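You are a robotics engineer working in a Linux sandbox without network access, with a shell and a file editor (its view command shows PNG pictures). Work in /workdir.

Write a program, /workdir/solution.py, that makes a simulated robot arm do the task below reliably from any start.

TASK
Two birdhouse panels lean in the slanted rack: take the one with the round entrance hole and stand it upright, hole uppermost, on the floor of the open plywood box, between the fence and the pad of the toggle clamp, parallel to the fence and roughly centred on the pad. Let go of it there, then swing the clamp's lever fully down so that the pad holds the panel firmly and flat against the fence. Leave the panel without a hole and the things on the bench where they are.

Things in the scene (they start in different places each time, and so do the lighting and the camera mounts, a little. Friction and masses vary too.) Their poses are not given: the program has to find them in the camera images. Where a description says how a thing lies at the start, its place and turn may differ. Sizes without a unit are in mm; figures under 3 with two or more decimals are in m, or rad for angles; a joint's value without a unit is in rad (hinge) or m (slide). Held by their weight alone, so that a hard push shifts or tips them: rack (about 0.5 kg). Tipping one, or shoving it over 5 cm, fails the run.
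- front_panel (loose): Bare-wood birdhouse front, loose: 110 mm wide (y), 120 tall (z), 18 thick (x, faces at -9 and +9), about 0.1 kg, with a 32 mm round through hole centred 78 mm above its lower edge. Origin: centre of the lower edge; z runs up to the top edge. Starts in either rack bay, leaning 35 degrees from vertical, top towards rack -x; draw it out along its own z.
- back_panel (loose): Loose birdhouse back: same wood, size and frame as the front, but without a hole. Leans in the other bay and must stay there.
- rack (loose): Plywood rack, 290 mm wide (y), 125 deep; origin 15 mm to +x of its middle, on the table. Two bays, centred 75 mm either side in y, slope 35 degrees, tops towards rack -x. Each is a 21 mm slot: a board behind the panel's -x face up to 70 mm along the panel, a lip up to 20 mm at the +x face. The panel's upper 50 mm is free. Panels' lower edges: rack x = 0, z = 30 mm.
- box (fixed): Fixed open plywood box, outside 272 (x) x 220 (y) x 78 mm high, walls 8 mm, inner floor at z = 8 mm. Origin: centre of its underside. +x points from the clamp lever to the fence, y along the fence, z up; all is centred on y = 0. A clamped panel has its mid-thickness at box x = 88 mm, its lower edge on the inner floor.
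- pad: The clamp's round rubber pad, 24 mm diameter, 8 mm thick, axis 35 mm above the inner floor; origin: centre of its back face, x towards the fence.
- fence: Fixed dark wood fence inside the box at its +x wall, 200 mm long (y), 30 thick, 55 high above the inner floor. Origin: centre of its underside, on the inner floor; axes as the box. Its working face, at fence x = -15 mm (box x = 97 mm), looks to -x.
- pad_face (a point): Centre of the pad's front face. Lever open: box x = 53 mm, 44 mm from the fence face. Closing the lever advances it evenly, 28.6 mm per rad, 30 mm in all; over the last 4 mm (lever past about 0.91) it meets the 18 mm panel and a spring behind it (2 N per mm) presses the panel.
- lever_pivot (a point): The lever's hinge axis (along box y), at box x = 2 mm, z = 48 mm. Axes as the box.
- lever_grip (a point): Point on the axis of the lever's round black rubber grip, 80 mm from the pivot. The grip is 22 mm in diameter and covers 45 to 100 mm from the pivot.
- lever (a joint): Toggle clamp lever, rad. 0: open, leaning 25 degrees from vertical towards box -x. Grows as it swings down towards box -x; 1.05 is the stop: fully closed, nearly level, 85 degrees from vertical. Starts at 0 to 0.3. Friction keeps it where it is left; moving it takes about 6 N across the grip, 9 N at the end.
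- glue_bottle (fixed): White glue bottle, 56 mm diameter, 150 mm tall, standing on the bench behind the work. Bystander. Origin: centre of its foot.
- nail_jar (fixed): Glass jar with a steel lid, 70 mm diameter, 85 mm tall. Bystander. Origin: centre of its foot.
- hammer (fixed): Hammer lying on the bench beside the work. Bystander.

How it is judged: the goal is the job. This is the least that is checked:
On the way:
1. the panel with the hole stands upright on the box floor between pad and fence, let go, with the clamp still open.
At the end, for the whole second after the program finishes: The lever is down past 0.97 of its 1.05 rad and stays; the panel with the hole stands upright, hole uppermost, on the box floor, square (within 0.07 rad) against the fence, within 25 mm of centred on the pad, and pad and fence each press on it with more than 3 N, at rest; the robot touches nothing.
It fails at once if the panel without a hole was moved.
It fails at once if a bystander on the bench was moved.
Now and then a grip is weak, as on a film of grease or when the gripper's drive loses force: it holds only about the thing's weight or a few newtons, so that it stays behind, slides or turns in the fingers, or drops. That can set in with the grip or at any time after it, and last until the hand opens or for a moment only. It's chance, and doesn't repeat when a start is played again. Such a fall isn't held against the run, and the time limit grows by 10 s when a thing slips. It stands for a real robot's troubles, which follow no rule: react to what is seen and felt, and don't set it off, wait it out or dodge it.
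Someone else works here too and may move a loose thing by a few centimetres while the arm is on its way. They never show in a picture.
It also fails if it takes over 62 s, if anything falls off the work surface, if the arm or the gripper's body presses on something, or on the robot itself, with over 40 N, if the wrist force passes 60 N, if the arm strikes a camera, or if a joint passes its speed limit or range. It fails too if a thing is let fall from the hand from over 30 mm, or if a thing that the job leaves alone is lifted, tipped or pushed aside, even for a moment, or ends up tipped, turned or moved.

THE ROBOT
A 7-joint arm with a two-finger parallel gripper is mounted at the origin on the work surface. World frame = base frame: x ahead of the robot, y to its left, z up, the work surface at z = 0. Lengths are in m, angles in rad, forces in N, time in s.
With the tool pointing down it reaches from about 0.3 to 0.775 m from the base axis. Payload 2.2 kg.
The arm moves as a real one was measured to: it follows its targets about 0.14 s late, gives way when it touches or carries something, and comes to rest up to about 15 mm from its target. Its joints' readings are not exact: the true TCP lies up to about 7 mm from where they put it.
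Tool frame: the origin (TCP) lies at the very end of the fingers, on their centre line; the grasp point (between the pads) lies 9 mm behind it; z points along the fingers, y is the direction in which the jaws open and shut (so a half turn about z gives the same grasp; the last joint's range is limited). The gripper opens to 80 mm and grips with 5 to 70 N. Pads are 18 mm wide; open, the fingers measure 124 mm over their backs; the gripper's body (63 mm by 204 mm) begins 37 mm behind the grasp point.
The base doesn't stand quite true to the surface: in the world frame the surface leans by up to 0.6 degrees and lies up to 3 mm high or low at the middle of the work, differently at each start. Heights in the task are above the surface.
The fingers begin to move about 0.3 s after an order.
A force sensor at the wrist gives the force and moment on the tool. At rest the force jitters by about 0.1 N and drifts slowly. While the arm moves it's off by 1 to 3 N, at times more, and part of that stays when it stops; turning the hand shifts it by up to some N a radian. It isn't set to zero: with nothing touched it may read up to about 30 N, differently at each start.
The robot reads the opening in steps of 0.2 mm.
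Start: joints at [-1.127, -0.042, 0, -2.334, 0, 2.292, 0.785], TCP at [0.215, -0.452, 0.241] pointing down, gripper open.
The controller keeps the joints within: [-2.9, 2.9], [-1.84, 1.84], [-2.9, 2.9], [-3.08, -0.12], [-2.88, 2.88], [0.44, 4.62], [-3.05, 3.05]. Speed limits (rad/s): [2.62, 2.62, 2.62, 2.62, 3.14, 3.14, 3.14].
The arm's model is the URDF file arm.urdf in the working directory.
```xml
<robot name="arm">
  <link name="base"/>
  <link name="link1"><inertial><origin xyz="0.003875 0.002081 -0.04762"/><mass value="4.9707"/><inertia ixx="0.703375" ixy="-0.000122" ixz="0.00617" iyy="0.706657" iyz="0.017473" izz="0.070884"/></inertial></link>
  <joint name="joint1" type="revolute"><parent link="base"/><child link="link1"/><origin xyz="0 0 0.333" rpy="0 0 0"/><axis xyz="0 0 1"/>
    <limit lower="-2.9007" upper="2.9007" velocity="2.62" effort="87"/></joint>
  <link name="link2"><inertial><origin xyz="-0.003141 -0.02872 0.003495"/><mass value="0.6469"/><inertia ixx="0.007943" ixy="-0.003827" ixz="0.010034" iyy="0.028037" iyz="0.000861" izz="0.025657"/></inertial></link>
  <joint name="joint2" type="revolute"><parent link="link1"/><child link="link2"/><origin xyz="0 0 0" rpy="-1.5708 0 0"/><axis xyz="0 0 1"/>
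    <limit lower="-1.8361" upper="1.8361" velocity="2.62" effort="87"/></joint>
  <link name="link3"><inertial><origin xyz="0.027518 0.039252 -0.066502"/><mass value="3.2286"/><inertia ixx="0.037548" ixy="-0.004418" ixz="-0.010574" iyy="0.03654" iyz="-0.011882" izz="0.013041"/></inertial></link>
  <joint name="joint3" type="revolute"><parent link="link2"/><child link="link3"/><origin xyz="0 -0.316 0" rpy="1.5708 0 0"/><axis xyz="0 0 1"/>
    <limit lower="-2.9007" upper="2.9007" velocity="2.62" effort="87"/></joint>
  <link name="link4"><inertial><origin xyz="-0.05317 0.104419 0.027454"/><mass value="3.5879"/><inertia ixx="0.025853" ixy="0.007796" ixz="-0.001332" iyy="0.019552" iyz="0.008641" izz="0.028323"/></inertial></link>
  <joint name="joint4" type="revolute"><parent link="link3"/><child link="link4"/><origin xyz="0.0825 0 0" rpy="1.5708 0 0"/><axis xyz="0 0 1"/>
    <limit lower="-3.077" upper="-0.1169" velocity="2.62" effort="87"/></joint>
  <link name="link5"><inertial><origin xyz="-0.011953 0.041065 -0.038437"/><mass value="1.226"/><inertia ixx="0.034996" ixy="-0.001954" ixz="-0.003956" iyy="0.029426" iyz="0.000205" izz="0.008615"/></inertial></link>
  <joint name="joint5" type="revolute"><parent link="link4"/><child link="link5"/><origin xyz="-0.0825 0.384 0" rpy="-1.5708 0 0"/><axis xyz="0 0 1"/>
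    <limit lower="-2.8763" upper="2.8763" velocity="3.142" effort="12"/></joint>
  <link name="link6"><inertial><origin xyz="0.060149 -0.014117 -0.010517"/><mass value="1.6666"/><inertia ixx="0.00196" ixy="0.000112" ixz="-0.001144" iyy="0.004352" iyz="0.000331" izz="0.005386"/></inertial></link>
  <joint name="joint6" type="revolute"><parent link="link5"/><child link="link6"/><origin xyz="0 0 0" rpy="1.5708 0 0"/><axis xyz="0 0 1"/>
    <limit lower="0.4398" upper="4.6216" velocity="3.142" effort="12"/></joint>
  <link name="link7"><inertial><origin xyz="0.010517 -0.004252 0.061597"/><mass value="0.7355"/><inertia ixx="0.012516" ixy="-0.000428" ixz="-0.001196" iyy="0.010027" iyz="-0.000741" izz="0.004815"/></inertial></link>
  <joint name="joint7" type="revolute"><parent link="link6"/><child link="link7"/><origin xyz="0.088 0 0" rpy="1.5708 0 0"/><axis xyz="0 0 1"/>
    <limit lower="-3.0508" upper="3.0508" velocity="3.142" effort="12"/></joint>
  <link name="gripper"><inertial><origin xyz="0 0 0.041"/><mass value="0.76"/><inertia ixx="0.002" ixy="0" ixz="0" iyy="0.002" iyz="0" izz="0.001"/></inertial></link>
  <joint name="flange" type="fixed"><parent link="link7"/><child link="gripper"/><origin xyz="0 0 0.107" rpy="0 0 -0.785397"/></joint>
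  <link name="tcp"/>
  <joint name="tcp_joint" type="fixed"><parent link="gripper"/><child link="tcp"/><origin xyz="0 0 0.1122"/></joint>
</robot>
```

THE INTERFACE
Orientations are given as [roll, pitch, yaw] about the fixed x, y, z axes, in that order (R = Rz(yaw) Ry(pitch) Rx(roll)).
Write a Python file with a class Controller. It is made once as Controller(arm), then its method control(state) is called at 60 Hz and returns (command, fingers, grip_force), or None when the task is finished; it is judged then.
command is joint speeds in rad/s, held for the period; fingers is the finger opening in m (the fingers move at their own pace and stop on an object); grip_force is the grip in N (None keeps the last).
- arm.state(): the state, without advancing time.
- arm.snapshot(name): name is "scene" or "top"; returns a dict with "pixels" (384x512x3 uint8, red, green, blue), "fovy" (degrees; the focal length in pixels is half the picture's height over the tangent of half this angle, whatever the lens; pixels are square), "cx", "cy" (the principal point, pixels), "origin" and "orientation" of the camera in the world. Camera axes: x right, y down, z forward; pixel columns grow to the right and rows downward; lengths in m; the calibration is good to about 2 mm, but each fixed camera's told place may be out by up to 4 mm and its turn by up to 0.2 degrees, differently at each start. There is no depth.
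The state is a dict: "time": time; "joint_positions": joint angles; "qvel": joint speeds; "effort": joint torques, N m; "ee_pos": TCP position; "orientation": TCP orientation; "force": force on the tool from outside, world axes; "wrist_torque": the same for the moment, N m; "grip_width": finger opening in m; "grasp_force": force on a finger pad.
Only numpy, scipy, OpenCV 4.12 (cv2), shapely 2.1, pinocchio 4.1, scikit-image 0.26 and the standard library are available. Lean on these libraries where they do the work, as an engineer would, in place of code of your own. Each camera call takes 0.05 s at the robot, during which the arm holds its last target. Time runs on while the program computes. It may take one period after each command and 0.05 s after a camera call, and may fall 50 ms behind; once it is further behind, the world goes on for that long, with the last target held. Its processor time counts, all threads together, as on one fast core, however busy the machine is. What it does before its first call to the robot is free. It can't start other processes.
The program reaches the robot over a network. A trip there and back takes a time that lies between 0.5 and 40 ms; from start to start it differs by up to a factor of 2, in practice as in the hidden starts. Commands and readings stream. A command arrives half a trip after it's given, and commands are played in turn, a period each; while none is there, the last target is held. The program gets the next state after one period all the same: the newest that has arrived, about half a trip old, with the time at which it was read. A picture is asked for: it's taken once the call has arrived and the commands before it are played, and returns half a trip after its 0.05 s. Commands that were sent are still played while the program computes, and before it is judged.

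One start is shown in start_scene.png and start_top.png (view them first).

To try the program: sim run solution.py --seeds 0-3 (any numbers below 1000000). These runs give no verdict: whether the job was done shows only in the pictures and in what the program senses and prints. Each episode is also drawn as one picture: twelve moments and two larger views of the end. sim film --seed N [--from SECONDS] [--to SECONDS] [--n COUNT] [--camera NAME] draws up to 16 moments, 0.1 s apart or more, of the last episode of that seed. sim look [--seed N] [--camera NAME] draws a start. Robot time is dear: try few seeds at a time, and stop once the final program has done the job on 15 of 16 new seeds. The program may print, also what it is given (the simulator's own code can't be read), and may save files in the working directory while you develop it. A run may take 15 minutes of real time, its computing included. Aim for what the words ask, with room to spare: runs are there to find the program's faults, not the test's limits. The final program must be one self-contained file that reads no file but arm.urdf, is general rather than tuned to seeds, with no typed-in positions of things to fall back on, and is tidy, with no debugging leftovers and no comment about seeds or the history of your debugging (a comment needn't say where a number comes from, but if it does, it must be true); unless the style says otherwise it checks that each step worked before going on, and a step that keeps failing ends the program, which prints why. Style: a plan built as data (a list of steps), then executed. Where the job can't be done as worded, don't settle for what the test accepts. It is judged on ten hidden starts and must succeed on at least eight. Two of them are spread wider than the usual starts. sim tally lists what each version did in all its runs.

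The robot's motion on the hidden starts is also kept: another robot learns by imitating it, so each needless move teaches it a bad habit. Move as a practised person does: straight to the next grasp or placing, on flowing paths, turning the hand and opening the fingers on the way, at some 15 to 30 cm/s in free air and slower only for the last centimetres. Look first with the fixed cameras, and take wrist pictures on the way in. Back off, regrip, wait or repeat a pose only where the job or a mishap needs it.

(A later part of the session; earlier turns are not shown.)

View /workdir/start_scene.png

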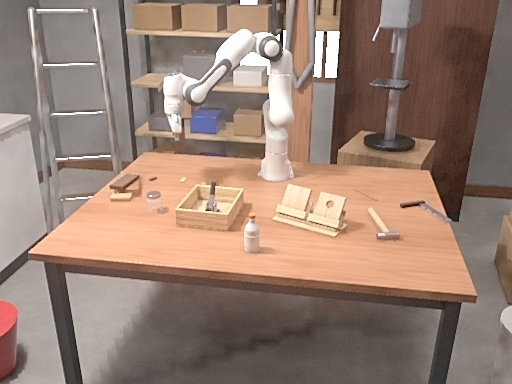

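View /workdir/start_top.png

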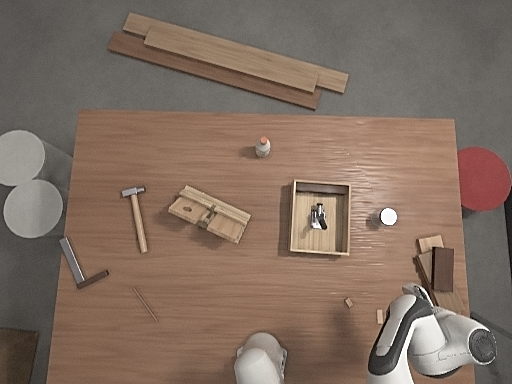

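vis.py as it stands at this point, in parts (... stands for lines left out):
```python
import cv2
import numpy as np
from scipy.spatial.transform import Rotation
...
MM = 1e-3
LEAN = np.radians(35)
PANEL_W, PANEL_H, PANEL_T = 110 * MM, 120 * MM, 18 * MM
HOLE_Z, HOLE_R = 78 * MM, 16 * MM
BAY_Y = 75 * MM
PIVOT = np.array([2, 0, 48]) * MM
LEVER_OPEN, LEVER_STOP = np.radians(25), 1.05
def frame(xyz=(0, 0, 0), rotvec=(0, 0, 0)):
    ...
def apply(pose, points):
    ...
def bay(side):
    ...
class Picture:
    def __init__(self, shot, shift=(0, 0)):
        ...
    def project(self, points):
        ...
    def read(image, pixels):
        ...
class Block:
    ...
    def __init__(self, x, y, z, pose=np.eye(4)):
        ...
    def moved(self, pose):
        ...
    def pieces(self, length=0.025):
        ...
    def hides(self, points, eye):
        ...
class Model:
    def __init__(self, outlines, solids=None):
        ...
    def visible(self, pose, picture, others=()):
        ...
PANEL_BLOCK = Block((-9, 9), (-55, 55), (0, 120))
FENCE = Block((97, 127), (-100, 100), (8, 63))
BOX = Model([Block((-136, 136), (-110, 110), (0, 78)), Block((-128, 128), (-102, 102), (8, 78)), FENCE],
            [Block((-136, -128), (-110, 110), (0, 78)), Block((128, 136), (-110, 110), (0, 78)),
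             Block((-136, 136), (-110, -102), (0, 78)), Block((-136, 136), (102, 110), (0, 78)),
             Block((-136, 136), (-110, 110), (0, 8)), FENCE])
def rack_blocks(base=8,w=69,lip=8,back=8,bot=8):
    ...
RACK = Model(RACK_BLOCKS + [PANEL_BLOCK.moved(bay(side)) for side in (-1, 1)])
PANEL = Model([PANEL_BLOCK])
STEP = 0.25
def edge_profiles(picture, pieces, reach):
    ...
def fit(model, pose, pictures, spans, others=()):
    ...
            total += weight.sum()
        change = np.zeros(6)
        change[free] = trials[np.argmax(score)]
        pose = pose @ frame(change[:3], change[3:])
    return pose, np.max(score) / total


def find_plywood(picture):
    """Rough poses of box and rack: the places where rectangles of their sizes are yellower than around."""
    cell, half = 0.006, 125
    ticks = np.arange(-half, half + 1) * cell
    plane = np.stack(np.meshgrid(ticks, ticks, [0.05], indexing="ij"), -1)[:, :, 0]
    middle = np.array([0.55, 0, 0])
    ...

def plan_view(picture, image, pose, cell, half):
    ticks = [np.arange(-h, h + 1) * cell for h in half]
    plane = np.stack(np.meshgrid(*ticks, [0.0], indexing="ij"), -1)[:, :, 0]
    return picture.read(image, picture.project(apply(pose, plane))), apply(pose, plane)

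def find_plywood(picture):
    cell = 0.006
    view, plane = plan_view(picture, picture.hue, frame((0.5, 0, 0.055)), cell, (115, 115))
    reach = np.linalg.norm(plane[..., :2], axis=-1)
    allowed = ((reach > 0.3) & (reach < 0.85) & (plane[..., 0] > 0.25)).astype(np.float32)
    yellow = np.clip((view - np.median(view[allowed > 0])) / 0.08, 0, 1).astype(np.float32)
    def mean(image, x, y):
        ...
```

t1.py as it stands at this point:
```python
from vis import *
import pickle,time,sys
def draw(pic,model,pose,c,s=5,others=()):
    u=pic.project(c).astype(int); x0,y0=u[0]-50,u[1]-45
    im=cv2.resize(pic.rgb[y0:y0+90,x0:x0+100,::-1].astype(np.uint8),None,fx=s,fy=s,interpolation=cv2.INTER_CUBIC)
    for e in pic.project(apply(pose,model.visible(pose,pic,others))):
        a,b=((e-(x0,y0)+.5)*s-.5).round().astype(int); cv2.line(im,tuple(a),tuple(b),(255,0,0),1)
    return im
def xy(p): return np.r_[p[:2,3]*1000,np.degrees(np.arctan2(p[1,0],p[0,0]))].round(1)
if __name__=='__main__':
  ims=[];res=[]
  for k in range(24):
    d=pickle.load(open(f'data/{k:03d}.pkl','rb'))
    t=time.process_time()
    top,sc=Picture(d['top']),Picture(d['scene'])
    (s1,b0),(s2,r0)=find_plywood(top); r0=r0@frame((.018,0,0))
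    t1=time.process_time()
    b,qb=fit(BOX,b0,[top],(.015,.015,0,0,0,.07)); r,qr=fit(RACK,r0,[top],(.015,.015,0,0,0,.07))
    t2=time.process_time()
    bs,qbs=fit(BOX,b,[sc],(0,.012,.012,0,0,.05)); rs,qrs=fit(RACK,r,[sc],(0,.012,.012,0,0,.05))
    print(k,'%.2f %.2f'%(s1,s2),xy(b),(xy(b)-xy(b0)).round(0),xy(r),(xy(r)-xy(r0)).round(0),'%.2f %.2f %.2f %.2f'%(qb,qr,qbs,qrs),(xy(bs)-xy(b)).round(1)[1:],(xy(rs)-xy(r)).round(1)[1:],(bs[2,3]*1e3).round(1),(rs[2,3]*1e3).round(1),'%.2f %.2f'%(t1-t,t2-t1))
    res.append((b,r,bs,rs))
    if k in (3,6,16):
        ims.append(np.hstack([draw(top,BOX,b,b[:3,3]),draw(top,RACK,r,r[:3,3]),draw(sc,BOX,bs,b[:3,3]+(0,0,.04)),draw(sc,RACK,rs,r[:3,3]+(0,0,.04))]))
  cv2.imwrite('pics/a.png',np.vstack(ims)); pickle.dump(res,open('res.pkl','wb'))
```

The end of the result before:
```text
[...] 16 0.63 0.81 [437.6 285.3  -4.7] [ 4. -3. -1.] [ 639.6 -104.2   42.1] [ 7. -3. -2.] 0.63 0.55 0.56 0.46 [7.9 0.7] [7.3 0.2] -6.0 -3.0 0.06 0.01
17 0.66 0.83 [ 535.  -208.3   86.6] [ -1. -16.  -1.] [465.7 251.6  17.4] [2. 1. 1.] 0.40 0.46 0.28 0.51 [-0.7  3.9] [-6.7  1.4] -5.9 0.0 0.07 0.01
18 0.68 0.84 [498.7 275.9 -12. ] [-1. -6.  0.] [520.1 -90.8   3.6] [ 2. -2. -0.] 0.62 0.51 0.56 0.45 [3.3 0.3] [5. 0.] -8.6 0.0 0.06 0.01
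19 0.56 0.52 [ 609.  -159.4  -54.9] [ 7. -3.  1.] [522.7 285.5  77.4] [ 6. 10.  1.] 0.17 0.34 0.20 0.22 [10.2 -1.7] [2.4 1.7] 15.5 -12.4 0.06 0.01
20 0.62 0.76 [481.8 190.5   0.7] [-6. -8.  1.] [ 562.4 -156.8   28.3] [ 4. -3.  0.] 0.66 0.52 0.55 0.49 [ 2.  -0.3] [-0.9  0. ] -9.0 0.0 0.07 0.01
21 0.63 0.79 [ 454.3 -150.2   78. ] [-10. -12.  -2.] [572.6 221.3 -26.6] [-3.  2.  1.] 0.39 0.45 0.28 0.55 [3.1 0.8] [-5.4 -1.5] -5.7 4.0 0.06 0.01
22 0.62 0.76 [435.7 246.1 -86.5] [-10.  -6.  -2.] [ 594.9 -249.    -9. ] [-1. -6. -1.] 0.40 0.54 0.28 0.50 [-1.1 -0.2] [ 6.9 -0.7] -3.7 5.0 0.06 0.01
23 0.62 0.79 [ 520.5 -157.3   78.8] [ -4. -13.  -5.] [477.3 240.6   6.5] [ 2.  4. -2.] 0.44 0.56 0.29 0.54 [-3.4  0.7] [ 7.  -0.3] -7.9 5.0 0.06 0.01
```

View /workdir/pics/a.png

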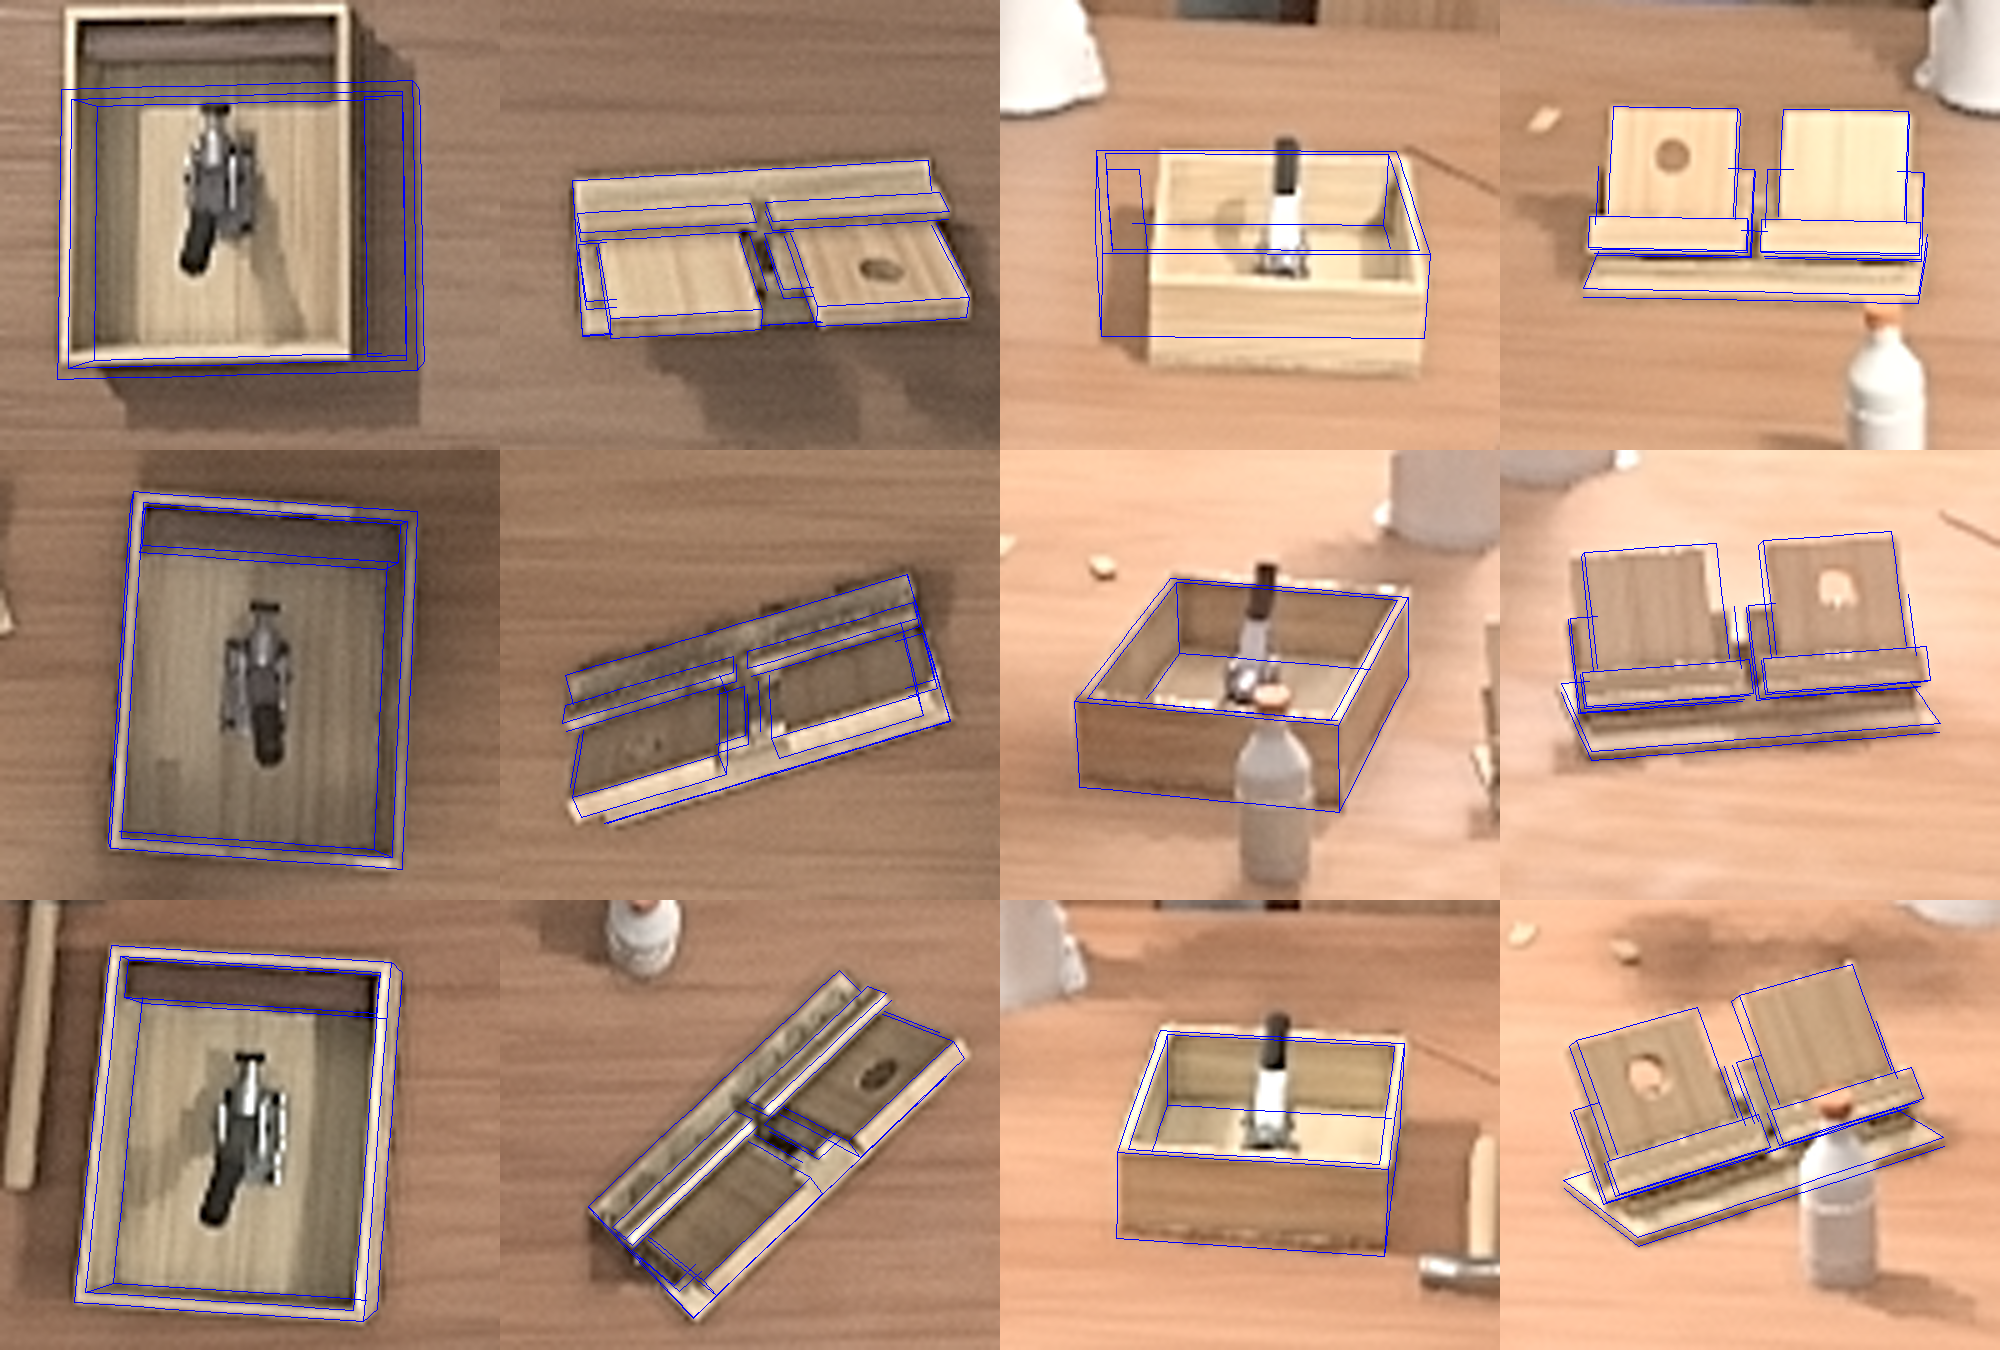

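```bash
cd /workdir; python3 - <<'E'
s=open('vis.py').read()
i=s.index('def find_plywood'); 
s=s[:i]+'''
def find_outline(picture, patches, avoid=None):
    """Rough pose of a plywood thing on the bench, from how well its plan matches the picture's yellowness.

    `patches` are the rectangles (centre x, size x, size y, weight) that make up the plan.
    """
    cell, half = 0.006, 115
    ticks = np.arange(-half, half + 1) * cell
    plane = np.stack(np.meshgrid(0.5 + ticks, ticks, [0.06], indexing="ij"), -1)[:, :, 0]
    distance = np.linalg.norm(plane[..., :2], axis=-1)
    in_reach = ((distance > 0.3) & (distance < 0.85) & (plane[..., 0] > 0.25)).astype(np.float32)
    hue = picture.read(picture.hue, picture.project(plane))
    yellow = np.clip((hue - np.median(hue[in_reach > 0])) / 0.08, 0, 1)
    if avoid is not None:
        yellow[(np.abs(apply(np.linalg.inv(avoid), plane)[..., :2]) < (0.15, 0.125)).all(-1)] = 0
    best = -np.inf, None
    for yaw in range(-88, 90, 4):
        turn = cv2.getRotationMatrix2D((half, half), -yaw, 1)
        turned = cv2.warpAffine(yellow, turn, yellow.shape)
        score = sum(weight * np.roll(cv2.blur(turned, (int(wide / cell) | 1, int(deep / cell) | 1)), -round(x / cell), 0)
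                    for x, deep, wide, weight in patches)
        _, peak, _, spot = cv2.minMaxLoc(score * cv2.warpAffine(in_reach, turn, yellow.shape))
        if peak > best[0]:
            column, row = np.rint(cv2.invertAffineTransform(turn) @ (*spot, 1)).astype(int)
            best = peak, frame((*plane[row, column, :2], 0), (0, 0, np.radians(yaw)))
    return best
BOX_PLAN=[(0,.272,.22,2.8),(0,.332,.28,-2.5),(0.11,.03,.19,-0.4),(-0.02,.22,.22,0.5)]
RACK_PLAN=[(-.018,.115,.29,2.2),(-.018,.175,.35,-2.2)]
'''
open('vis.py','w').write(s)
s=open('t1.py').read()
s=s.replace("(s1,b0),(s2,r0)=find_plywood(top); r0=r0@frame((.018,0,0))","s1,b0=find_outline(top,BOX_PLAN); s2,r0=find_outline(top,RACK_PLAN,b0)").replace('(3,6,16)','(1,12,19)')
open('t1.py','w').write(s)
E
python3 t1.py
cat > t2.py <<'E'
from vis import *
import pickle
for k in (4,6,13):
  d=pickle.load(open(f'data/{k:03d}.pkl','rb'));p=Picture(d['top'])
  xs=np.arange(95,440);g=-np.diff(p.hue[95:130,xs],axis=0);i=g.argmax(0).clip(2,30)
  y=[ (g[a-2:a+3,j]*np.arange(a-2,a+3)).sum()/g[a-2:a+3,j].sum() for j,a in enumerate(i)]
  print(np.polyfit((xs-256)/200,y,2))
E
python3 t2.py
```

View /workdir/pics/a.png

```text
0 1.26 0.73 [ 538.1 -102.9   76. ] [ 2. -7.  0.] [629.  248.7  -3.6] [9. 3. 0.] 0.42 0.53 0.28 0.42 [3.1 0.5] [ 2.8 -1.5] 3.9 18.1 0.21 0.01
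1 1.13 0.70 [405.8 193.8 -77.1] [ 2.  2. -1.] [ 611.4 -122.3   20.7] [ 3. -2.  1.] 0.43 0.55 0.37 0.50 [-2.  -0.7] [-5.6  1. ] -3.0 -4.0 0.08 0.01
2 1.24 0.74 [ 525.8 -121.6  -11.7] [-4. -2.  0.] [565.9 259.3   5. ] [-0.  1.  1.] 0.65 0.50 0.49 0.59 [2.1 0. ] [4.9 2.2] -7.9 3.0 0.07 0.01
3 1.19 0.71 [458.9 286.7   2. ] [ 1. -1.  2.] [ 476.6 -160.3    4.5] [-5. -4.  0.] 0.61 0.51 0.51 0.53 [0.4 0.3] [-1.1  0.7] 0.0 -3.0 0.07 0.01
4 1.15 0.76 [ 571.4 -157.1  -12.4] [-7. -1. -0.] [573.7 153.8   4.6] [8. 4. 1.] 0.66 0.51 0.52 0.46 [-5.9  1.9] [ 0.7 -1.1] 0.1 8.6 0.07 0.01
5 1.20 0.80 [480.  281.6  -6.4] [-2.  6. -2.] [ 568.4 -192.2  -28. ] [ 8. -0.  0.] 0.66 0.54 0.62 0.48 [-6.   0.8] [-4.4  1. ] -2.0 -2.0 0.07 0.01
6 1.26 0.74 [ 497.6 -119.8   -3.3] [-2.  0.  1.] [566.6 240.3  17.5] [ 7.  6. -2.] 0.57 0.44 0.52 0.44 [-4.1  0. ] [-0.8  1. ] -6.0 2.0 0.07 0.01
7 1.25 0.79 [416.6 318.8  -7.5] [1. 1. 0.] [ 603.  -245.1   -1.2] [ 7. -5. -1.] 0.62 0.53 0.43 0.52 [ 4.7 -0.5] [4.5 0. ] 8.3 6.0 0.07 0.01
8 1.21 0.72 [ 506.6 -172.3    7.6] [-5.  2. -0.] [484.6 157.5 -22.6] [-3.  2.  1.] 0.61 0.47 0.53 0.50 [0.  1.5] [ 1.8 -1.7] -9.0 -2.6 0.07 0.01
9 1.17 0.67 [457.5 328.4 -82.4] [ 6. -2. -2.] [ 649.3 -295.1  -11.6] [  5. -13.   0.] 0.45 0.56 0.37 0.48 [2.3 0.3] [6.9 0. ] 0.8 2.0 0.07 0.01
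10 1.19 0.78 [ 495.6 -227.    80. ] [ 2. -5.  0.] [497.3  98.7 -14.4] [ 3.  3. -2.] 0.36 0.51 0.28 0.42 [2.1 2.4] [ 4.8 -0.7] -5.1 2.0 0.07 0.01
11 1.23 0.61 [ 438.  -159.5  -13.4] [-2.  8. -1.] [ 4.261e+02  3.399e+02 -2.000e-01] [-8. 10. -0.] 0.65 0.50 0.55 0.48 [-8.7  1. ] [-4.  -0.3] -7.1 1.0 0.07 0.01
12 1.10 0.69 [426.3 305.3  -9.4] [-2.  5. -1.] [ 462.7 -252.   -10.3] [-1. -6.  2.] 0.61 0.53 0.49 0.58 [-1.9  0. ] [-3.  -0.7] -13.1 -3.0 0.07 0.01
13 1.31 0.81 [560.8 227.2  83. ] [-5. -1. -1.] [ 586.5 -165.3  -33.1] [ 2. -3. -1.] 0.36 0.51 0.27 0.47 [-1.7 -2.8] [ 0.  -0.7] -2.3 -1.0 0.07 0.01
14 1.19 0.77 [513.4 213.8  10.3] [-5.  4. -2.] [ 529.6 -149.1   -4.4] [-0. -5. -0.] 0.64 0.54 0.41 0.52 [-1.6 -0.3] [-2.1 -0.2] 0.4 -1.0 0.07 0.01
15 1.28 0.71 [ 503.4 -243.8  -12.9] [ 3.  2. -1.] [491.4 156.  -21. ] [-3.  0. -1.] 0.62 0.46 0.50 0.53 [ 1.9 -0.2] [-1.2  0.7] -5.0 -3.0 0.07 0.01
16 1.19 0.75 [437.8 285.5  -4.7] [-2.  4. -1.] [ 639.9 -104.8   42. ] [ 8. -3. -2.] 0.63 0.55 0.56 0.46 [7.9 0.8] [8.2 0.7] -6.0 -3.0 0.07 0.01
17 1.22 0.78 [ 537.1 -165.6   86. ] [ 1. -4. -2.] [465.5 251.5  17.4] [ 2. -0.  1.] 0.35 0.46 0.29 0.51 [-0.8  0.1] [-6.7  1.4] -9.1 0.0 0.08 0.01
18 1.27 0.79 [499.2 275.9 -12. ] [-7. -0.  0.] [520.  -91.1   3.8] [ 2. -1. -0.] 0.62 0.50 0.56 0.45 [3.3 0.3] [5.9 0. ] -7.9 0.0 0.07 0.01
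19 1.07 0.76 [528.1 317.1 -12.5] [-2.  5. -0.] [ 624.2 -152.1   11.3] [ 4. -8. -1.] 0.58 0.52 0.49 0.47 [-6.2  0.6] [-4.   0.7] 0.0 7.9 0.07 0.01
20 1.13 0.68 [456.8 175.6 -89.7] [ 5.  8. -2.] [ 562.2 -156.8   28.4] [ 2. -7.  0.] 0.37 0.51 0.32 0.49 [-0.1 -2.1] [-0.8  0. ] -6.5 0.0 0.07 0.01
21 1.13 0.72 [ 492.1 -153.1  -11.6] [-2.  3.  0.] [573.2 220.1 -27.6] [-5.  4.  0.] 0.65 0.45 0.45 0.55 [-1.  0.] [-4.6 -0.6] 7.9 5.0 0.07 0.01
22 1.13 0.69 [446.9 249.2 -85.7] [ 1. 15. -2.] [ 594.6 -249.6   -9. ] [-1. -4. -1.] 0.40 0.54 0.28 0.50 [-0.8 -1.4] [ 7.9 -0.3] -0.5 5.0 0.07 0.01
23 1.18 0.72 [ 528.6 -117.9   78.8] [ 5.  2. -1.] [477.3 240.1   6.3] [ 1.  0. -2.] 0.38 0.56 0.30 0.54 [ 2.4 -1.2] [7. 0.] 2.0 5.0 0.07 0.01
[ 0.0878366   1.89453082 18.05050459]
[-0.43673218  1.87900566 15.0283305 ]
[ 5.64735054  4.40723206 11.29728307]
```

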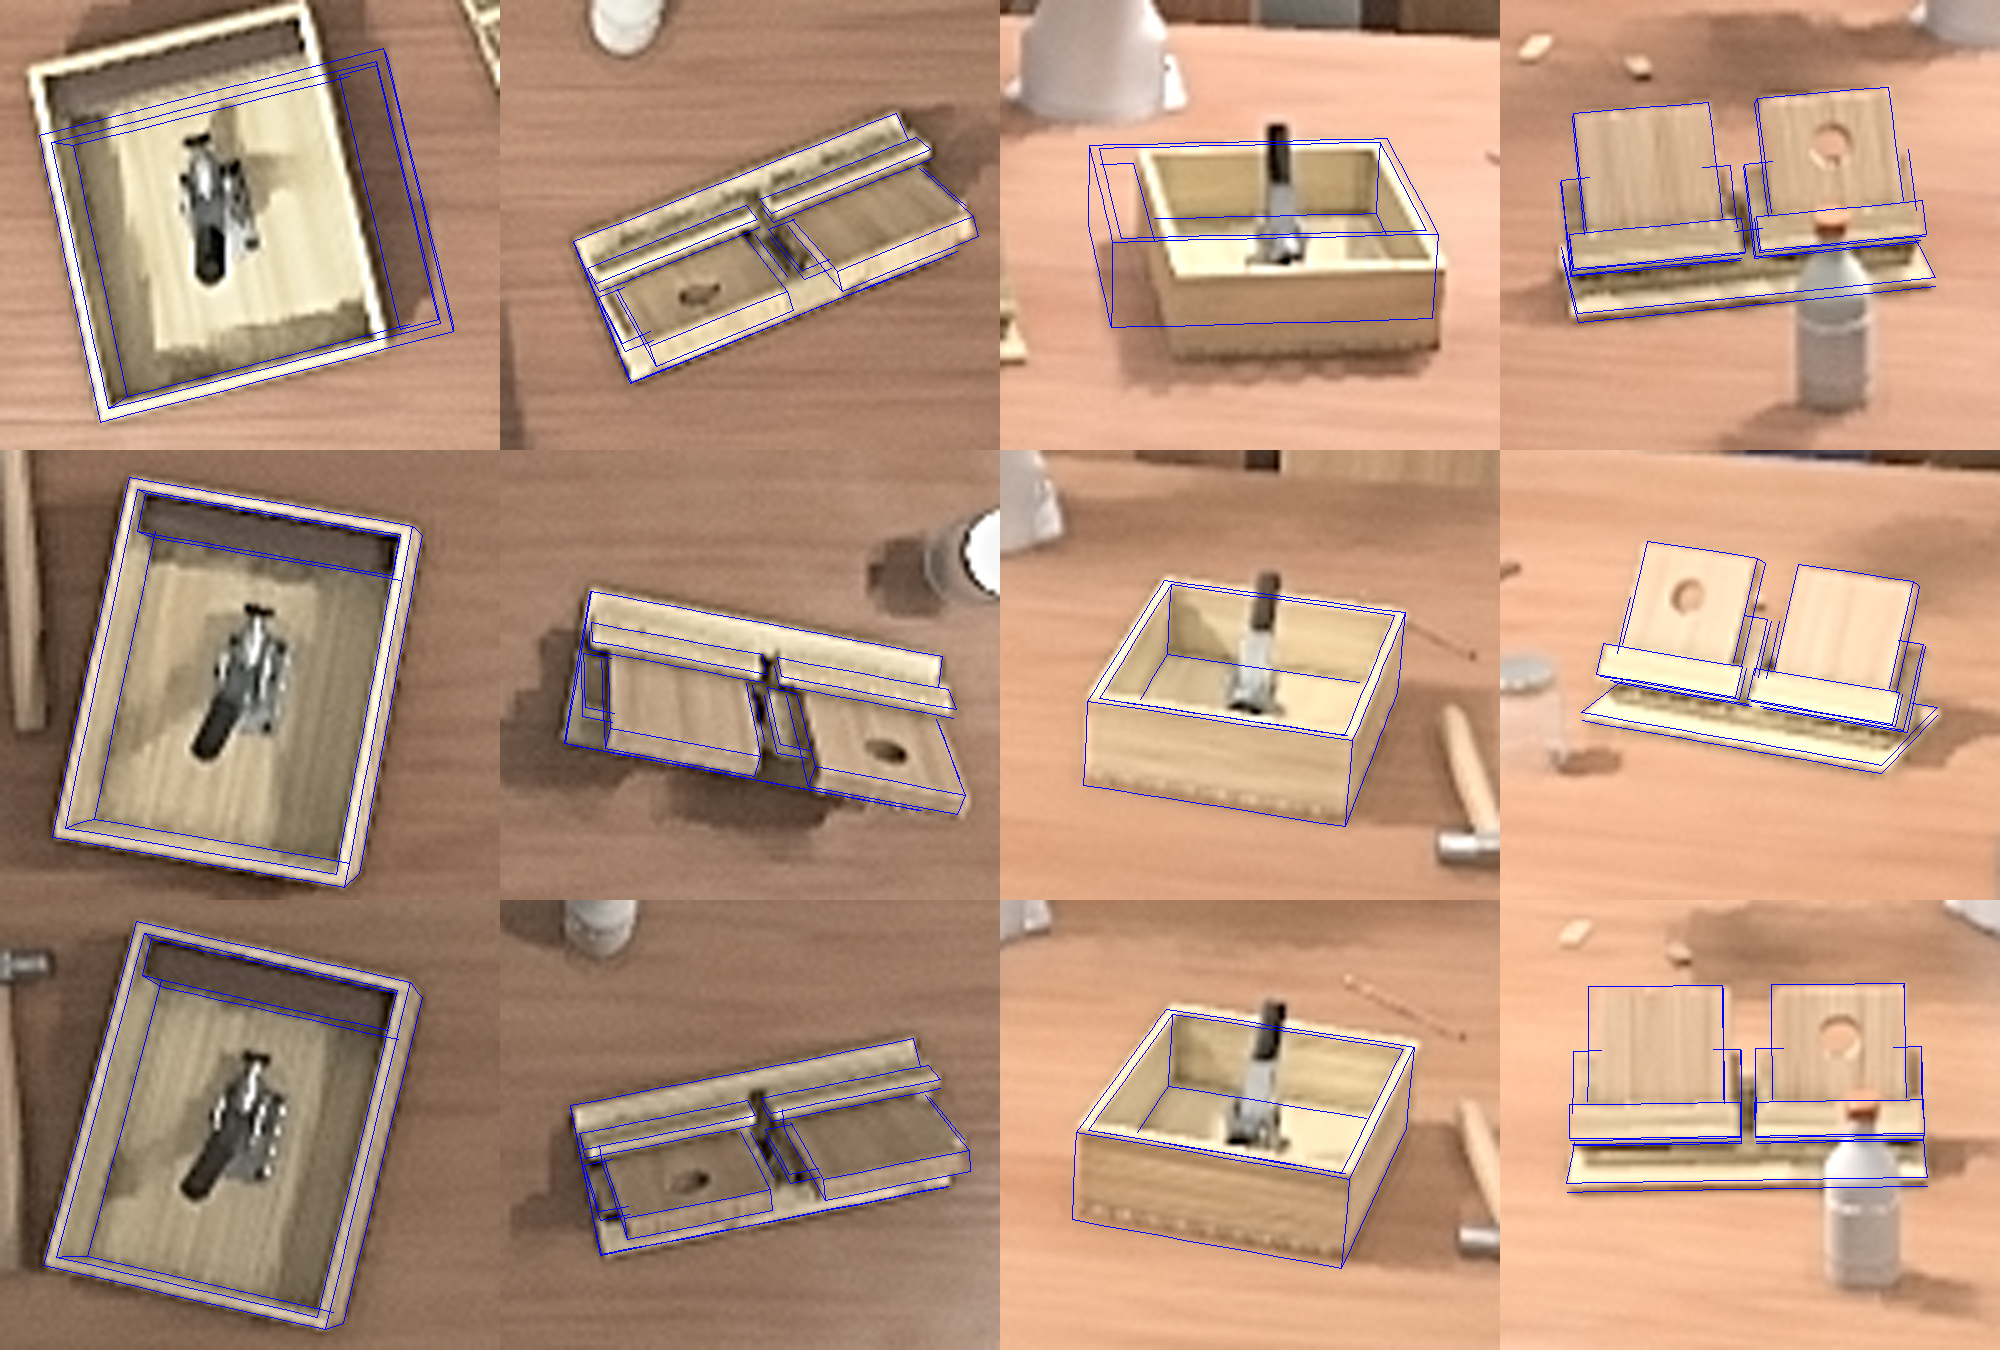

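```bash
cd /workdir; cat > t3.py <<'E'
import pinocchio as pin,numpy as np,pickle
from vis import *
m=pin.buildModelFromUrdf('arm.urdf');d=m.createData();f=m.getFrameId('tcp')
lo,hi=m.lowerPositionLimit,m.upperPositionLimit
G=np.array([[0,1,0],[1,0,0],[0,0,-1.]])
def ik(p,R,q,k):
    for i in range(400):
        J=pin.computeFrameJacobian(m,d,q,f,pin.LOCAL_WORLD_ALIGNED);pin.framesForwardKinematics(m,d,q);T=d.oMf[f]
        e=np.r_[p-T.translation,pin.log3(R@T.rotation.T)];Ji=np.linalg.pinv(J)
        g=np.zeros(7);g[2]=-q[2]*.05
        g+=k*(np.maximum(0,lo+.35-q)-np.maximum(0,q-hi+.35))
        q=q+.3*(Ji@e+(np.eye(7)-Ji@J)@g)
    return q,np.linalg.norm(e)
for x,y,yaw in((.497,.098,-14),(.476,-.16,4.5),(.484,.157,-22),(.46,.09,-10),(.45,.15,20),(.45,.075,0),(.426,.34,0),(.65,-.295,-12),(.5,.3,-45),(.5,.3,45)):
  for along in(.095,.14):
    side=-np.sign(y)
    P=frame((x,y,0),(0,0,np.radians(yaw)))@bay(side)
    for k in(0,1):
        q,e=ik(apply(P,(0,0,along)),P[:3,:3]@G,np.array([np.arctan2(y,x),0,0,-2.5,0,3,-.78]),k)
        print((x,y,yaw),along,k,q.round(2),round(e,4))
E
python3 t3.py
```

```text
(0.497, 0.098, -14) 0.095 0 [ 0.05  0.09 -0.03 -2.6  -2.34  2.93  1.78] 0.0
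(0.497, 0.098, -14) 0.095 1 [ 0.04  0.09 -0.02 -2.6  -2.34  2.93  1.78] 0.0
(0.497, 0.098, -14) 0.14 0 [-0.05 -0.09  0.05 -2.72 -2.13  2.98  1.56] 0.0
(0.497, 0.098, -14) 0.14 1 [-0.05 -0.09  0.05 -2.72 -2.13  2.98  1.56] 0.0
(0.476, -0.16, 4.5) 0.095 0 [-0.16  0.09  0.02 -2.6   2.43  2.95 -3.41] 0.0
(0.476, -0.16, 4.5) 0.095 1 [ 1.42  0.65 -1.44 -2.73  2.17  2.47 -2.71] 0.0
(0.476, -0.16, 4.5) 0.14 0 [-0.02 -0.09 -0.1  -2.71  2.24  3.01 -3.2 ] 0.0
(0.476, -0.16, 4.5) 0.14 1 [-1.35 -0.37  1.29 -2.8   2.04  2.71 -2.78] 0.0
(0.484, 0.157, -22) 0.095 0 [ 0.24  0.05  0.01 -2.68 -1.85  2.78  1.63] 0.0
(0.484, 0.157, -22) 0.095 1 [ 0.24  0.05  0.01 -2.68 -1.85  2.78  1.63] 0.0
(0.484, 0.157, -22) 0.14 0 [ 0.26 -0.13  0.03 -2.79 -1.63  2.78  1.43] 0.0
(0.484, 0.157, -22) 0.14 1 [ 0.26 -0.13  0.03 -2.79 -1.63  2.78  1.43] 0.0
(0.46, 0.09, -10) 0.095 0 [-4.45 -4.08  1.88 -4.25  5.48  8.41 -7.2 ] 0.0
(0.46, 0.09, -10) 0.095 1 [-3.1  -3.32  3.03 -4.21  6.07  8.1  -6.75] 0.0
(0.46, 0.09, -10) 0.14 0 [-1.21 -0.38  1.35 -3.12 -0.3   3.63 -0.07] 0.0
(0.46, 0.09, -10) 0.14 1 [-1.54 -1.34  1.52 -2.93 -1.06  4.3   1.02] 0.0
(0.45, 0.15, 20) 0.095 0 [-0.05  0.24  0.02 -2.9  -0.37  3.75 -0.79] 0.0
(0.45, 0.15, 20) 0.095 1 [ 0.07  0.24 -0.1  -2.9  -0.42  3.76 -0.74] 0.0
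(0.45, 0.15, 20) 0.14 0 [ 1.67 -0.43 -1.51 -2.99  0.53  3.65 -1.65] 0.0
(0.45, 0.15, 20) 0.14 1 [ 1.82 -1.17 -1.54 -2.84  1.07  4.16 -2.48] 0.0
(0.45, 0.075, 0) 0.095 0 [-0.01  0.2   0.01 -3.01  0.    3.83 -0.79] 0.0
(0.45, 0.075, 0) 0.095 1 [-0.01  0.2   0.01 -3.01  0.    3.83 -0.79] 0.0
(0.45, 0.075, 0) 0.14 0 [-0.01 -0.05  0.01 -3.13 -0.    3.7  -0.78] 0.0
(0.45, 0.075, 0) 0.14 1 [-0.01 -0.05  0.01 -3.13 -0.    3.7  -0.78] 0.0
(0.426, 0.34, 0) 0.095 0 [ 0.62  0.13 -0.02 -2.58 -1.82  2.8   1.56] 0.0
(0.426, 0.34, 0) 0.095 1 [ 0.62  0.13 -0.02 -2.58 -1.82  2.8   1.56] 0.0
(0.426, 0.34, 0) 0.14 0 [ 0.62 -0.04  0.01 -2.69 -1.63  2.79  1.39] 0.0
(0.426, 0.34, 0) 0.14 1 [ 0.62 -0.04  0.01 -2.69 -1.63  2.79  1.39] 0.0
(0.65, -0.295, -12) 0.095 0 [-0.54  0.54  0.19 -2.23 -0.1   3.36 -0.89] 0.0
(0.65, -0.295, -12) 0.095 1 [-0.54  0.54  0.19 -2.23 -0.1   3.36 -0.89] 0.0
(0.65, -0.295, -12) 0.14 0 [-0.63  0.4   0.27 -2.34 -0.06  3.33 -0.92] 0.0
(0.65, -0.295, -12) 0.14 1 [-0.63  0.4   0.27 -2.34 -0.06  3.33 -0.92] 0.0
(0.5, 0.3, -45) 0.095 0 [ 0.76  0.28 -0.   -2.35 -0.97  2.37  1.56] 0.0
(0.5, 0.3, -45) 0.095 1 [ 0.76  0.28 -0.   -2.35 -0.97  2.37  1.56] 0.0
(0.5, 0.3, -45) 0.14 0 [ 0.82  0.19  0.01 -2.35 -0.87  2.3   1.5 ] 0.0
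(0.5, 0.3, -45) 0.14 1 [ 0.82  0.19  0.01 -2.35 -0.87  2.3   1.5 ] 0.0
(0.5, 0.3, 45) 0.095 0 [-0.52  0.55  0.89 -2.51  0.31  3.42 -1.72] 0.0
(0.5, 0.3, 45) 0.095 1 [-0.52  0.55  0.89 -2.51  0.31  3.42 -1.72] 0.0
(0.5, 0.3, 45) 0.14 0 [ 0.43  0.19  0.02 -2.4   1.72  2.95 -2.79] 0.0
(0.5, 0.3, 45) 0.14 1 [ 0.53  0.19 -0.08 -2.4   1.72  2.94 -2.78] 0.0
```

```bash
cd /workdir; python3 - <<'E'
s=open('vis.py').read()
s=s[:s.index('def find_plywood')]+s[s.index('def find_outline'):] if 'def find_plywood' in s and s.index('def find_plywood')<s.index('def find_outline') else s
E
cat > kin.py <<'E'
import pinocchio as pin,numpy as np
from scipy.spatial.transform import Rotation
GRIP_AXES = np.array([[0, 1, 0], [1, 0, 0], [0, 0, -1.0]])
class Kinematics:
    def __init__(self):
        self.model = pin.buildModelFromUrdf("arm.urdf")
        self.data = self.model.createData()
        self.tcp = self.model.getFrameId("tcp")
        self.low = self.model.lowerPositionLimit + 0.2
        self.high = self.model.upperPositionLimit - 0.2
    def forward(self, q):
        jacobian = pin.computeFrameJacobian(self.model, self.data, q, self.tcp, pin.LOCAL_WORLD_ALIGNED)
        placement = self.data.oMf[self.tcp]
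        return placement.translation.copy(), placement.rotation @ GRIP_AXES, jacobian
    def solve(self, pose, liked, q, rounds=40, turn_weight=300.0):
        axes = pin.rpy.rpyToMatrix(pose[3:])
        weights = np.array([1500.0] * 3 + [turn_weight] * 3)
        for _ in range(rounds):
            position, now, jacobian = self.forward(q)
            error = weights * np.r_[pose[:3] - position, pin.log3(axes @ now.T)]
            jacobian = weights[:, None] * jacobian
            excess = np.clip(q, self.low, self.high) - q
            wall = 150.0 * (excess != 0)
            step = np.linalg.solve(jacobian.T @ jacobian + np.diag(2 + wall), jacobian.T @ error + liked - q + wall * excess)
            q = q + step * min(1, 0.3 / (np.abs(step).max() + 1e-9))
        return q, error @ error + (q - liked) @ (q - liked) + wall @ excess**2
E
cat > t4.py <<'E'
from kin import *
from vis import *
import pickle,time
K=Kinematics()
res=pickle.load(open('res.pkl','rb'))
L=[(r[1][0,3],r[1][1,3],np.degrees(np.arctan2(r[1][1,0],r[1][0,0]))) for r in res]+[(.46,.09,-10),(.45,.15,20),(.45,.075,0),(.5,.3,-45),(.5,.3,45)]
for x,y,yaw in L:
  for side in(-1,1):
    P=frame((x,y,0),(0,0,np.radians(yaw)))@bay(side)
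    p=apply(P,(0,0,.14));az=np.arctan2(p[1],p[0]);out=[]
    psi=az-np.radians(yaw)
    for roll in (0,np.clip(np.arctan(.57*np.tan(psi)),-.2,.2)):
      pose=np.r_[p,roll,-LEAN,np.radians(yaw)]
      liked=np.array([az,0,0,-2.4,0,2.6,-.78+az-np.radians(yaw)])
      t=time.time()
      sols=[K.solve(pose,liked,liked+np.array([0,0,0,0,a,b,-a])) for a,b in((0,.8),(-1.3,0),(1.3,0))]
      q,c=min(sols,key=lambda s:s[1]); out.append(' '.join('%5.2f'%v for v in q)+' c%4.1f'%c)
    print('%.2f %5.2f psi %4.0f'%(p[0],p[1],np.degrees(psi)),' | '.join(out))
print(time.time()-t)
E
python3 t4.py
```

```text
0.54  0.18 psi   22  1.20  0.43 -0.77 -2.48  0.26  3.32 -0.43 c 2.2 |  0.42  0.31 -0.09 -2.52  0.05  3.47 -0.49 c 0.9
0.55  0.33 psi   34  1.37  0.59 -0.82 -2.20 -0.15  3.08  0.17 c 2.1 |  1.07  0.49 -0.50 -2.27  0.09  3.30 -0.19 c 1.3
0.56 -0.22 psi  -42 -1.40  0.58  0.98 -2.31  0.18  3.03 -1.93 c 2.8 | -1.21  0.50  0.75 -2.38 -0.18  3.30 -1.51 c 2.0
0.51 -0.08 psi  -30 -0.14  0.15  0.04 -2.45  1.64  2.89 -2.82 c 5.1 | -0.49  0.23  0.20 -2.68 -0.40  3.54 -0.98 c 1.4
0.49  0.18 psi   15  0.94  0.26 -0.42 -2.63  0.54  3.46 -0.87 c 1.8 |  0.36  0.22 -0.01 -2.67 -0.01  3.52 -0.57 c 1.0
0.48  0.33 psi   29  1.62  0.51 -0.92 -2.44  0.14  3.23 -0.16 c 2.6 |  1.01  0.35 -0.33 -2.48  0.23  3.44 -0.45 c 1.2
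0.40 -0.24 psi  -35 -0.52  0.04  0.01 -2.59  1.62  2.82 -2.91 c 5.5 | -0.91  0.17  0.12 -2.78 -0.68  3.61 -0.89 c 2.1
0.39 -0.09 psi  -18 -0.36  0.05 -0.19 -2.96 -0.79  3.66 -0.61 c 3.3 | -0.23  0.03 -0.00 -3.04 -0.00  3.71 -1.04 c 5.8
0.50  0.07 psi    4  0.26  0.19 -0.06 -2.72  0.16  3.52 -0.83 c 1.0 |  0.15  0.18 -0.00 -2.73 -0.00  3.52 -0.73 c 1.0
0.49  0.22 psi   20  1.32  0.34 -0.72 -2.59  0.46  3.39 -0.66 c 2.3 |  0.46  0.25 -0.03 -2.64  0.00  3.53 -0.50 c 1.0
0.46 -0.22 psi    2 -0.36  0.20 -0.05 -2.70  0.11  3.51 -0.81 c 1.0 | -0.44  0.20 -0.00 -2.70 -0.00  3.51 -0.75 c 1.0
0.53 -0.09 psi   19  0.66  0.33 -0.66 -2.58  0.45  3.40 -0.69 c 2.2 | -0.15  0.25 -0.02 -2.62 -0.01  3.51 -0.51 c 1.0
0.51  0.14 psi   -2  0.21  0.23  0.04 -2.64 -0.07  3.48 -0.77 c 0.9 |  0.27  0.23  0.00 -2.64 -0.00  3.48 -0.81 c 0.9
0.47  0.29 psi   14  1.17  0.31 -0.48 -2.56  0.40  3.42 -0.76 c 1.6 |  0.57  0.27 -0.02 -2.59 -0.01  3.48 -0.57 c 0.9
0.52 -0.32 psi  -30 -1.48  0.55  0.87 -2.34 -0.04  3.18 -1.51 c 2.3 | -0.98  0.41  0.38 -2.38 -0.17  3.38 -1.20 c 1.2
0.52 -0.17 psi  -17 -1.04  0.33  0.59 -2.55 -0.40  3.40 -0.87 c 1.8 | -0.32  0.27  0.01 -2.59  0.01  3.49 -1.03 c 0.9
0.38  0.12 psi   40  0.28 -0.13  0.02 -2.79 -1.61  2.77  1.42 c 5.0 |  0.46  0.08  0.20 -2.95  0.85  3.71 -0.67 c 3.5
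0.44  0.26 psi   53  0.67  0.14 -0.07 -2.46 -1.24  2.62  1.31 c 3.0 |  0.53  0.13 -0.03 -2.48 -1.65  2.82  1.61 c 4.9
0.56 -0.35 psi  -21 -1.18  0.54  0.60 -2.19 -0.01  3.20 -1.31 c 1.5 | -0.61  0.47  0.05 -2.23  0.01  3.33 -1.11 c 0.8
0.59 -0.21 psi   -8 -0.64  0.40  0.27 -2.34 -0.10  3.33 -0.90 c 0.9 | -0.34  0.39  0.00 -2.35  0.01  3.35 -0.90 c 0.7
0.40  0.05 psi   21  0.32  0.07  0.16 -2.92  0.92  3.66 -1.01 c 2.9 |  0.12  0.04  0.02 -3.04  0.06  3.71 -0.52 c 5.5
0.44  0.19 psi   38  0.42  0.06 -0.02 -2.57 -1.55  2.79  1.32 c 4.6 |  0.87  0.20 -0.19 -2.73  0.78  3.59 -0.72 c 2.4
0.35  0.27 psi   38  0.64 -0.04 -0.00 -2.69 -1.62  2.79  1.39 c 5.0 |  0.98  0.13 -0.02 -2.86  0.77  3.66 -0.68 c 2.4
0.35  0.42 psi   50  1.06  0.20 -0.14 -2.37 -1.22  2.66  1.24 c 2.9 |  0.88  0.20 -0.05 -2.38 -1.63  2.86  1.54 c 4.8
0.37 -0.31 psi  -30 -1.04  0.28 -0.03 -2.51 -1.46  3.61 -0.13 c 4.7 | -0.97  0.18  0.11 -2.77 -0.43  3.59 -0.96 c 1.5
0.40 -0.16 psi  -12 -0.53  0.08 -0.08 -2.91 -0.56  3.62 -0.64 c 2.0 | -0.39  0.06  0.00 -2.96 -0.00  3.64 -0.96 c 2.4
0.48 -0.18 psi   12  0.07  0.22 -0.27 -2.67  0.50  3.49 -0.91 c 1.5 | -0.36  0.20 -0.01 -2.71 -0.00  3.53 -0.61 c 1.0
0.56 -0.06 psi   27  0.94  0.47 -0.92 -2.50  0.23  3.28 -0.28 c 2.7 |  0.21  0.31 -0.24 -2.54  0.22  3.47 -0.50 c 1.1
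0.44 -0.22 psi  -22 -1.28  0.26  0.54 -2.65 -0.88  3.47 -0.58 c 3.0 | -0.53  0.18  0.04 -2.77 -0.09  3.59 -1.04 c 1.2
0.46 -0.07 psi   -4 -0.24  0.11  0.02 -2.86 -0.19  3.58 -0.73 c 1.2 | -0.15  0.11  0.00 -2.86 -0.00  3.58 -0.84 c 1.2
0.39  0.11 psi   37  0.60  0.18  0.17 -2.70  1.51  3.72 -1.25 c 5.1 |  0.42  0.08  0.19 -2.95  0.75  3.71 -0.65 c 3.3
0.44  0.25 psi   51  0.65  0.14 -0.08 -2.46 -1.27  2.65  1.30 c 3.1 |  0.50  0.13 -0.02 -2.47 -1.69  2.85  1.61 c 5.2
0.63 -0.21 psi  -61 -0.77  0.54  0.39 -1.92  0.70  2.56 -2.54 c 1.9 | -1.11  0.63  0.79 -2.09  0.37  2.97 -2.32 c 2.2
0.53 -0.10 psi  -53 -0.39  0.21  0.14 -2.37  1.19  2.63 -2.83 c 2.8 | -1.44  0.53  1.08 -2.56 -0.25  3.26 -1.73 c 3.5
0.41  0.16 psi    3  0.40  0.08  0.03 -2.92  0.16  3.61 -0.83 c 1.6 |  0.36  0.07 -0.00 -2.92  0.00  3.61 -0.74 c 1.6
0.37  0.30 psi   22  1.22  0.20 -0.22 -2.69  1.02  3.55 -1.13 c 2.9 |  0.75  0.15 -0.03 -2.83  0.10  3.62 -0.53 c 1.3
0.44 -0.17 psi  -25 -0.92  0.23  0.20 -2.63 -1.19  3.55 -0.34 c 3.5 | -0.50  0.16  0.05 -2.81 -0.23  3.61 -1.01 c 1.3
0.43 -0.02 psi   -7 -0.12  0.07 -0.06 -2.92 -0.31  3.62 -0.70 c 1.8 | -0.05  0.07  0.00 -2.94 -0.00  3.62 -0.88 c 1.9
0.56 -0.24 psi  -35 -1.39  0.57  0.92 -2.32  0.03  3.13 -1.66 c 2.5 | -1.00  0.44  0.53 -2.38 -0.20  3.36 -1.30 c 1.4
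0.53 -0.09 psi  -21 -1.12  0.37  0.78 -2.58 -0.43  3.37 -0.98 c 2.5 | -0.25  0.25  0.06 -2.63 -0.06  3.52 -1.06 c 1.0
0.53 -0.26 psi  -55 -0.78  0.32  0.26 -2.21  1.03  2.63 -2.72 c 2.3 | -1.56  0.59  1.00 -2.40 -0.06  3.18 -1.90 c 2.9
0.46 -0.13 psi  -44 -0.35  0.05  0.06 -2.58  1.44  2.72 -2.91 c 4.5 | -0.81  0.23  0.19 -2.67 -1.08  3.59 -0.73 c 3.3
0.47  0.19 psi   50  0.50  0.12 -0.06 -2.48 -1.30  2.66  1.31 c 3.2 |  0.75  0.33 -0.00 -2.44  1.46  3.63 -1.17 c 5.0
0.54  0.32 psi   59  0.95  0.43 -0.34 -2.07 -0.85  2.59  1.07 c 2.0 |  1.52  0.62 -0.93 -2.25 -0.16  3.07  0.58 c 2.6
0.50 -0.31 psi  -23 -1.41  0.46  0.77 -2.42 -0.18  3.28 -1.22 c 2.0 | -0.69  0.35  0.12 -2.46 -0.07  3.44 -1.09 c 0.9
0.53 -0.16 psi   -8 -0.64  0.28  0.25 -2.57 -0.27  3.44 -0.76 c 1.1 | -0.31  0.27  0.01 -2.58  0.00  3.46 -0.91 c 0.8
0.41  0.16 psi   15  0.62  0.10  0.00 -2.88  0.67  3.61 -0.97 c 2.0 |  0.37  0.08 -0.00 -2.94  0.00  3.65 -0.58 c 2.0
0.39  0.31 psi   32  0.65  0.10 -0.03 -2.52 -1.65  2.86  1.29 c 5.1 |  1.02  0.20 -0.18 -2.73  0.51  3.57 -0.63 c 1.7
0.37  0.03 psi   15  0.29 -0.02  0.10 -3.08  0.63  3.69 -0.86 c 8.6 |  1.12 -0.70 -1.46 -2.90 -2.22  2.69  0.99 c11.3
0.39  0.18 psi   34  0.75  0.21  0.11 -2.65  1.47  3.68 -1.30 c 4.8 |  0.63  0.11  0.04 -2.90  0.63  3.67 -0.65 c 2.1
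0.40  0.05 psi  -13  0.05  0.03 -0.16 -2.99 -0.56  3.65 -0.67 c 3.9 |  0.13  0.02 -0.00 -3.03 -0.00  3.68 -0.96 c 5.3
0.35  0.19 psi    9  0.57  0.02  0.11 -3.03  0.39  3.66 -0.86 c 5.1 |  0.51  0.01  0.00 -3.05  0.00  3.67 -0.66 c 5.9
0.37  0.00 psi    0  1.04 -0.70 -1.46 -2.90 -2.18  2.69  0.75 c11.2 |  1.04 -0.70 -1.46 -2.90 -2.18  2.69  0.75 c11.2
0.37  0.15 psi   22  0.60  0.07  0.17 -2.92  0.96  3.66 -1.01 c 3.1 |  0.40  0.03  0.04 -3.05  0.11  3.72 -0.52 c 6.2
0.39  0.30 psi   83  0.89  0.19 -0.07 -2.36 -0.86  2.30  1.50 c 1.6 |  0.82  0.13 -0.04 -2.46 -1.15  2.48  1.70 c 2.4
0.50  0.41 psi   85  1.08  0.56 -0.28 -1.82 -0.60  2.23  1.24 c 1.7 |  1.11  0.49 -0.34 -1.97 -0.80  2.49  1.39 c 1.8
0.50  0.19 psi  -24 -0.15  0.34  0.21 -2.39 -1.44  3.48 -0.03 c 4.7 |  0.20  0.25  0.11 -2.65 -0.16  3.53 -1.04 c 1.1
0.39  0.30 psi   -8  0.42  0.17  0.10 -2.76 -0.35  3.54 -0.68 c 1.3 |  0.64  0.16  0.00 -2.77 -0.00  3.55 -0.90 c 1.1
0.003144979476928711
```

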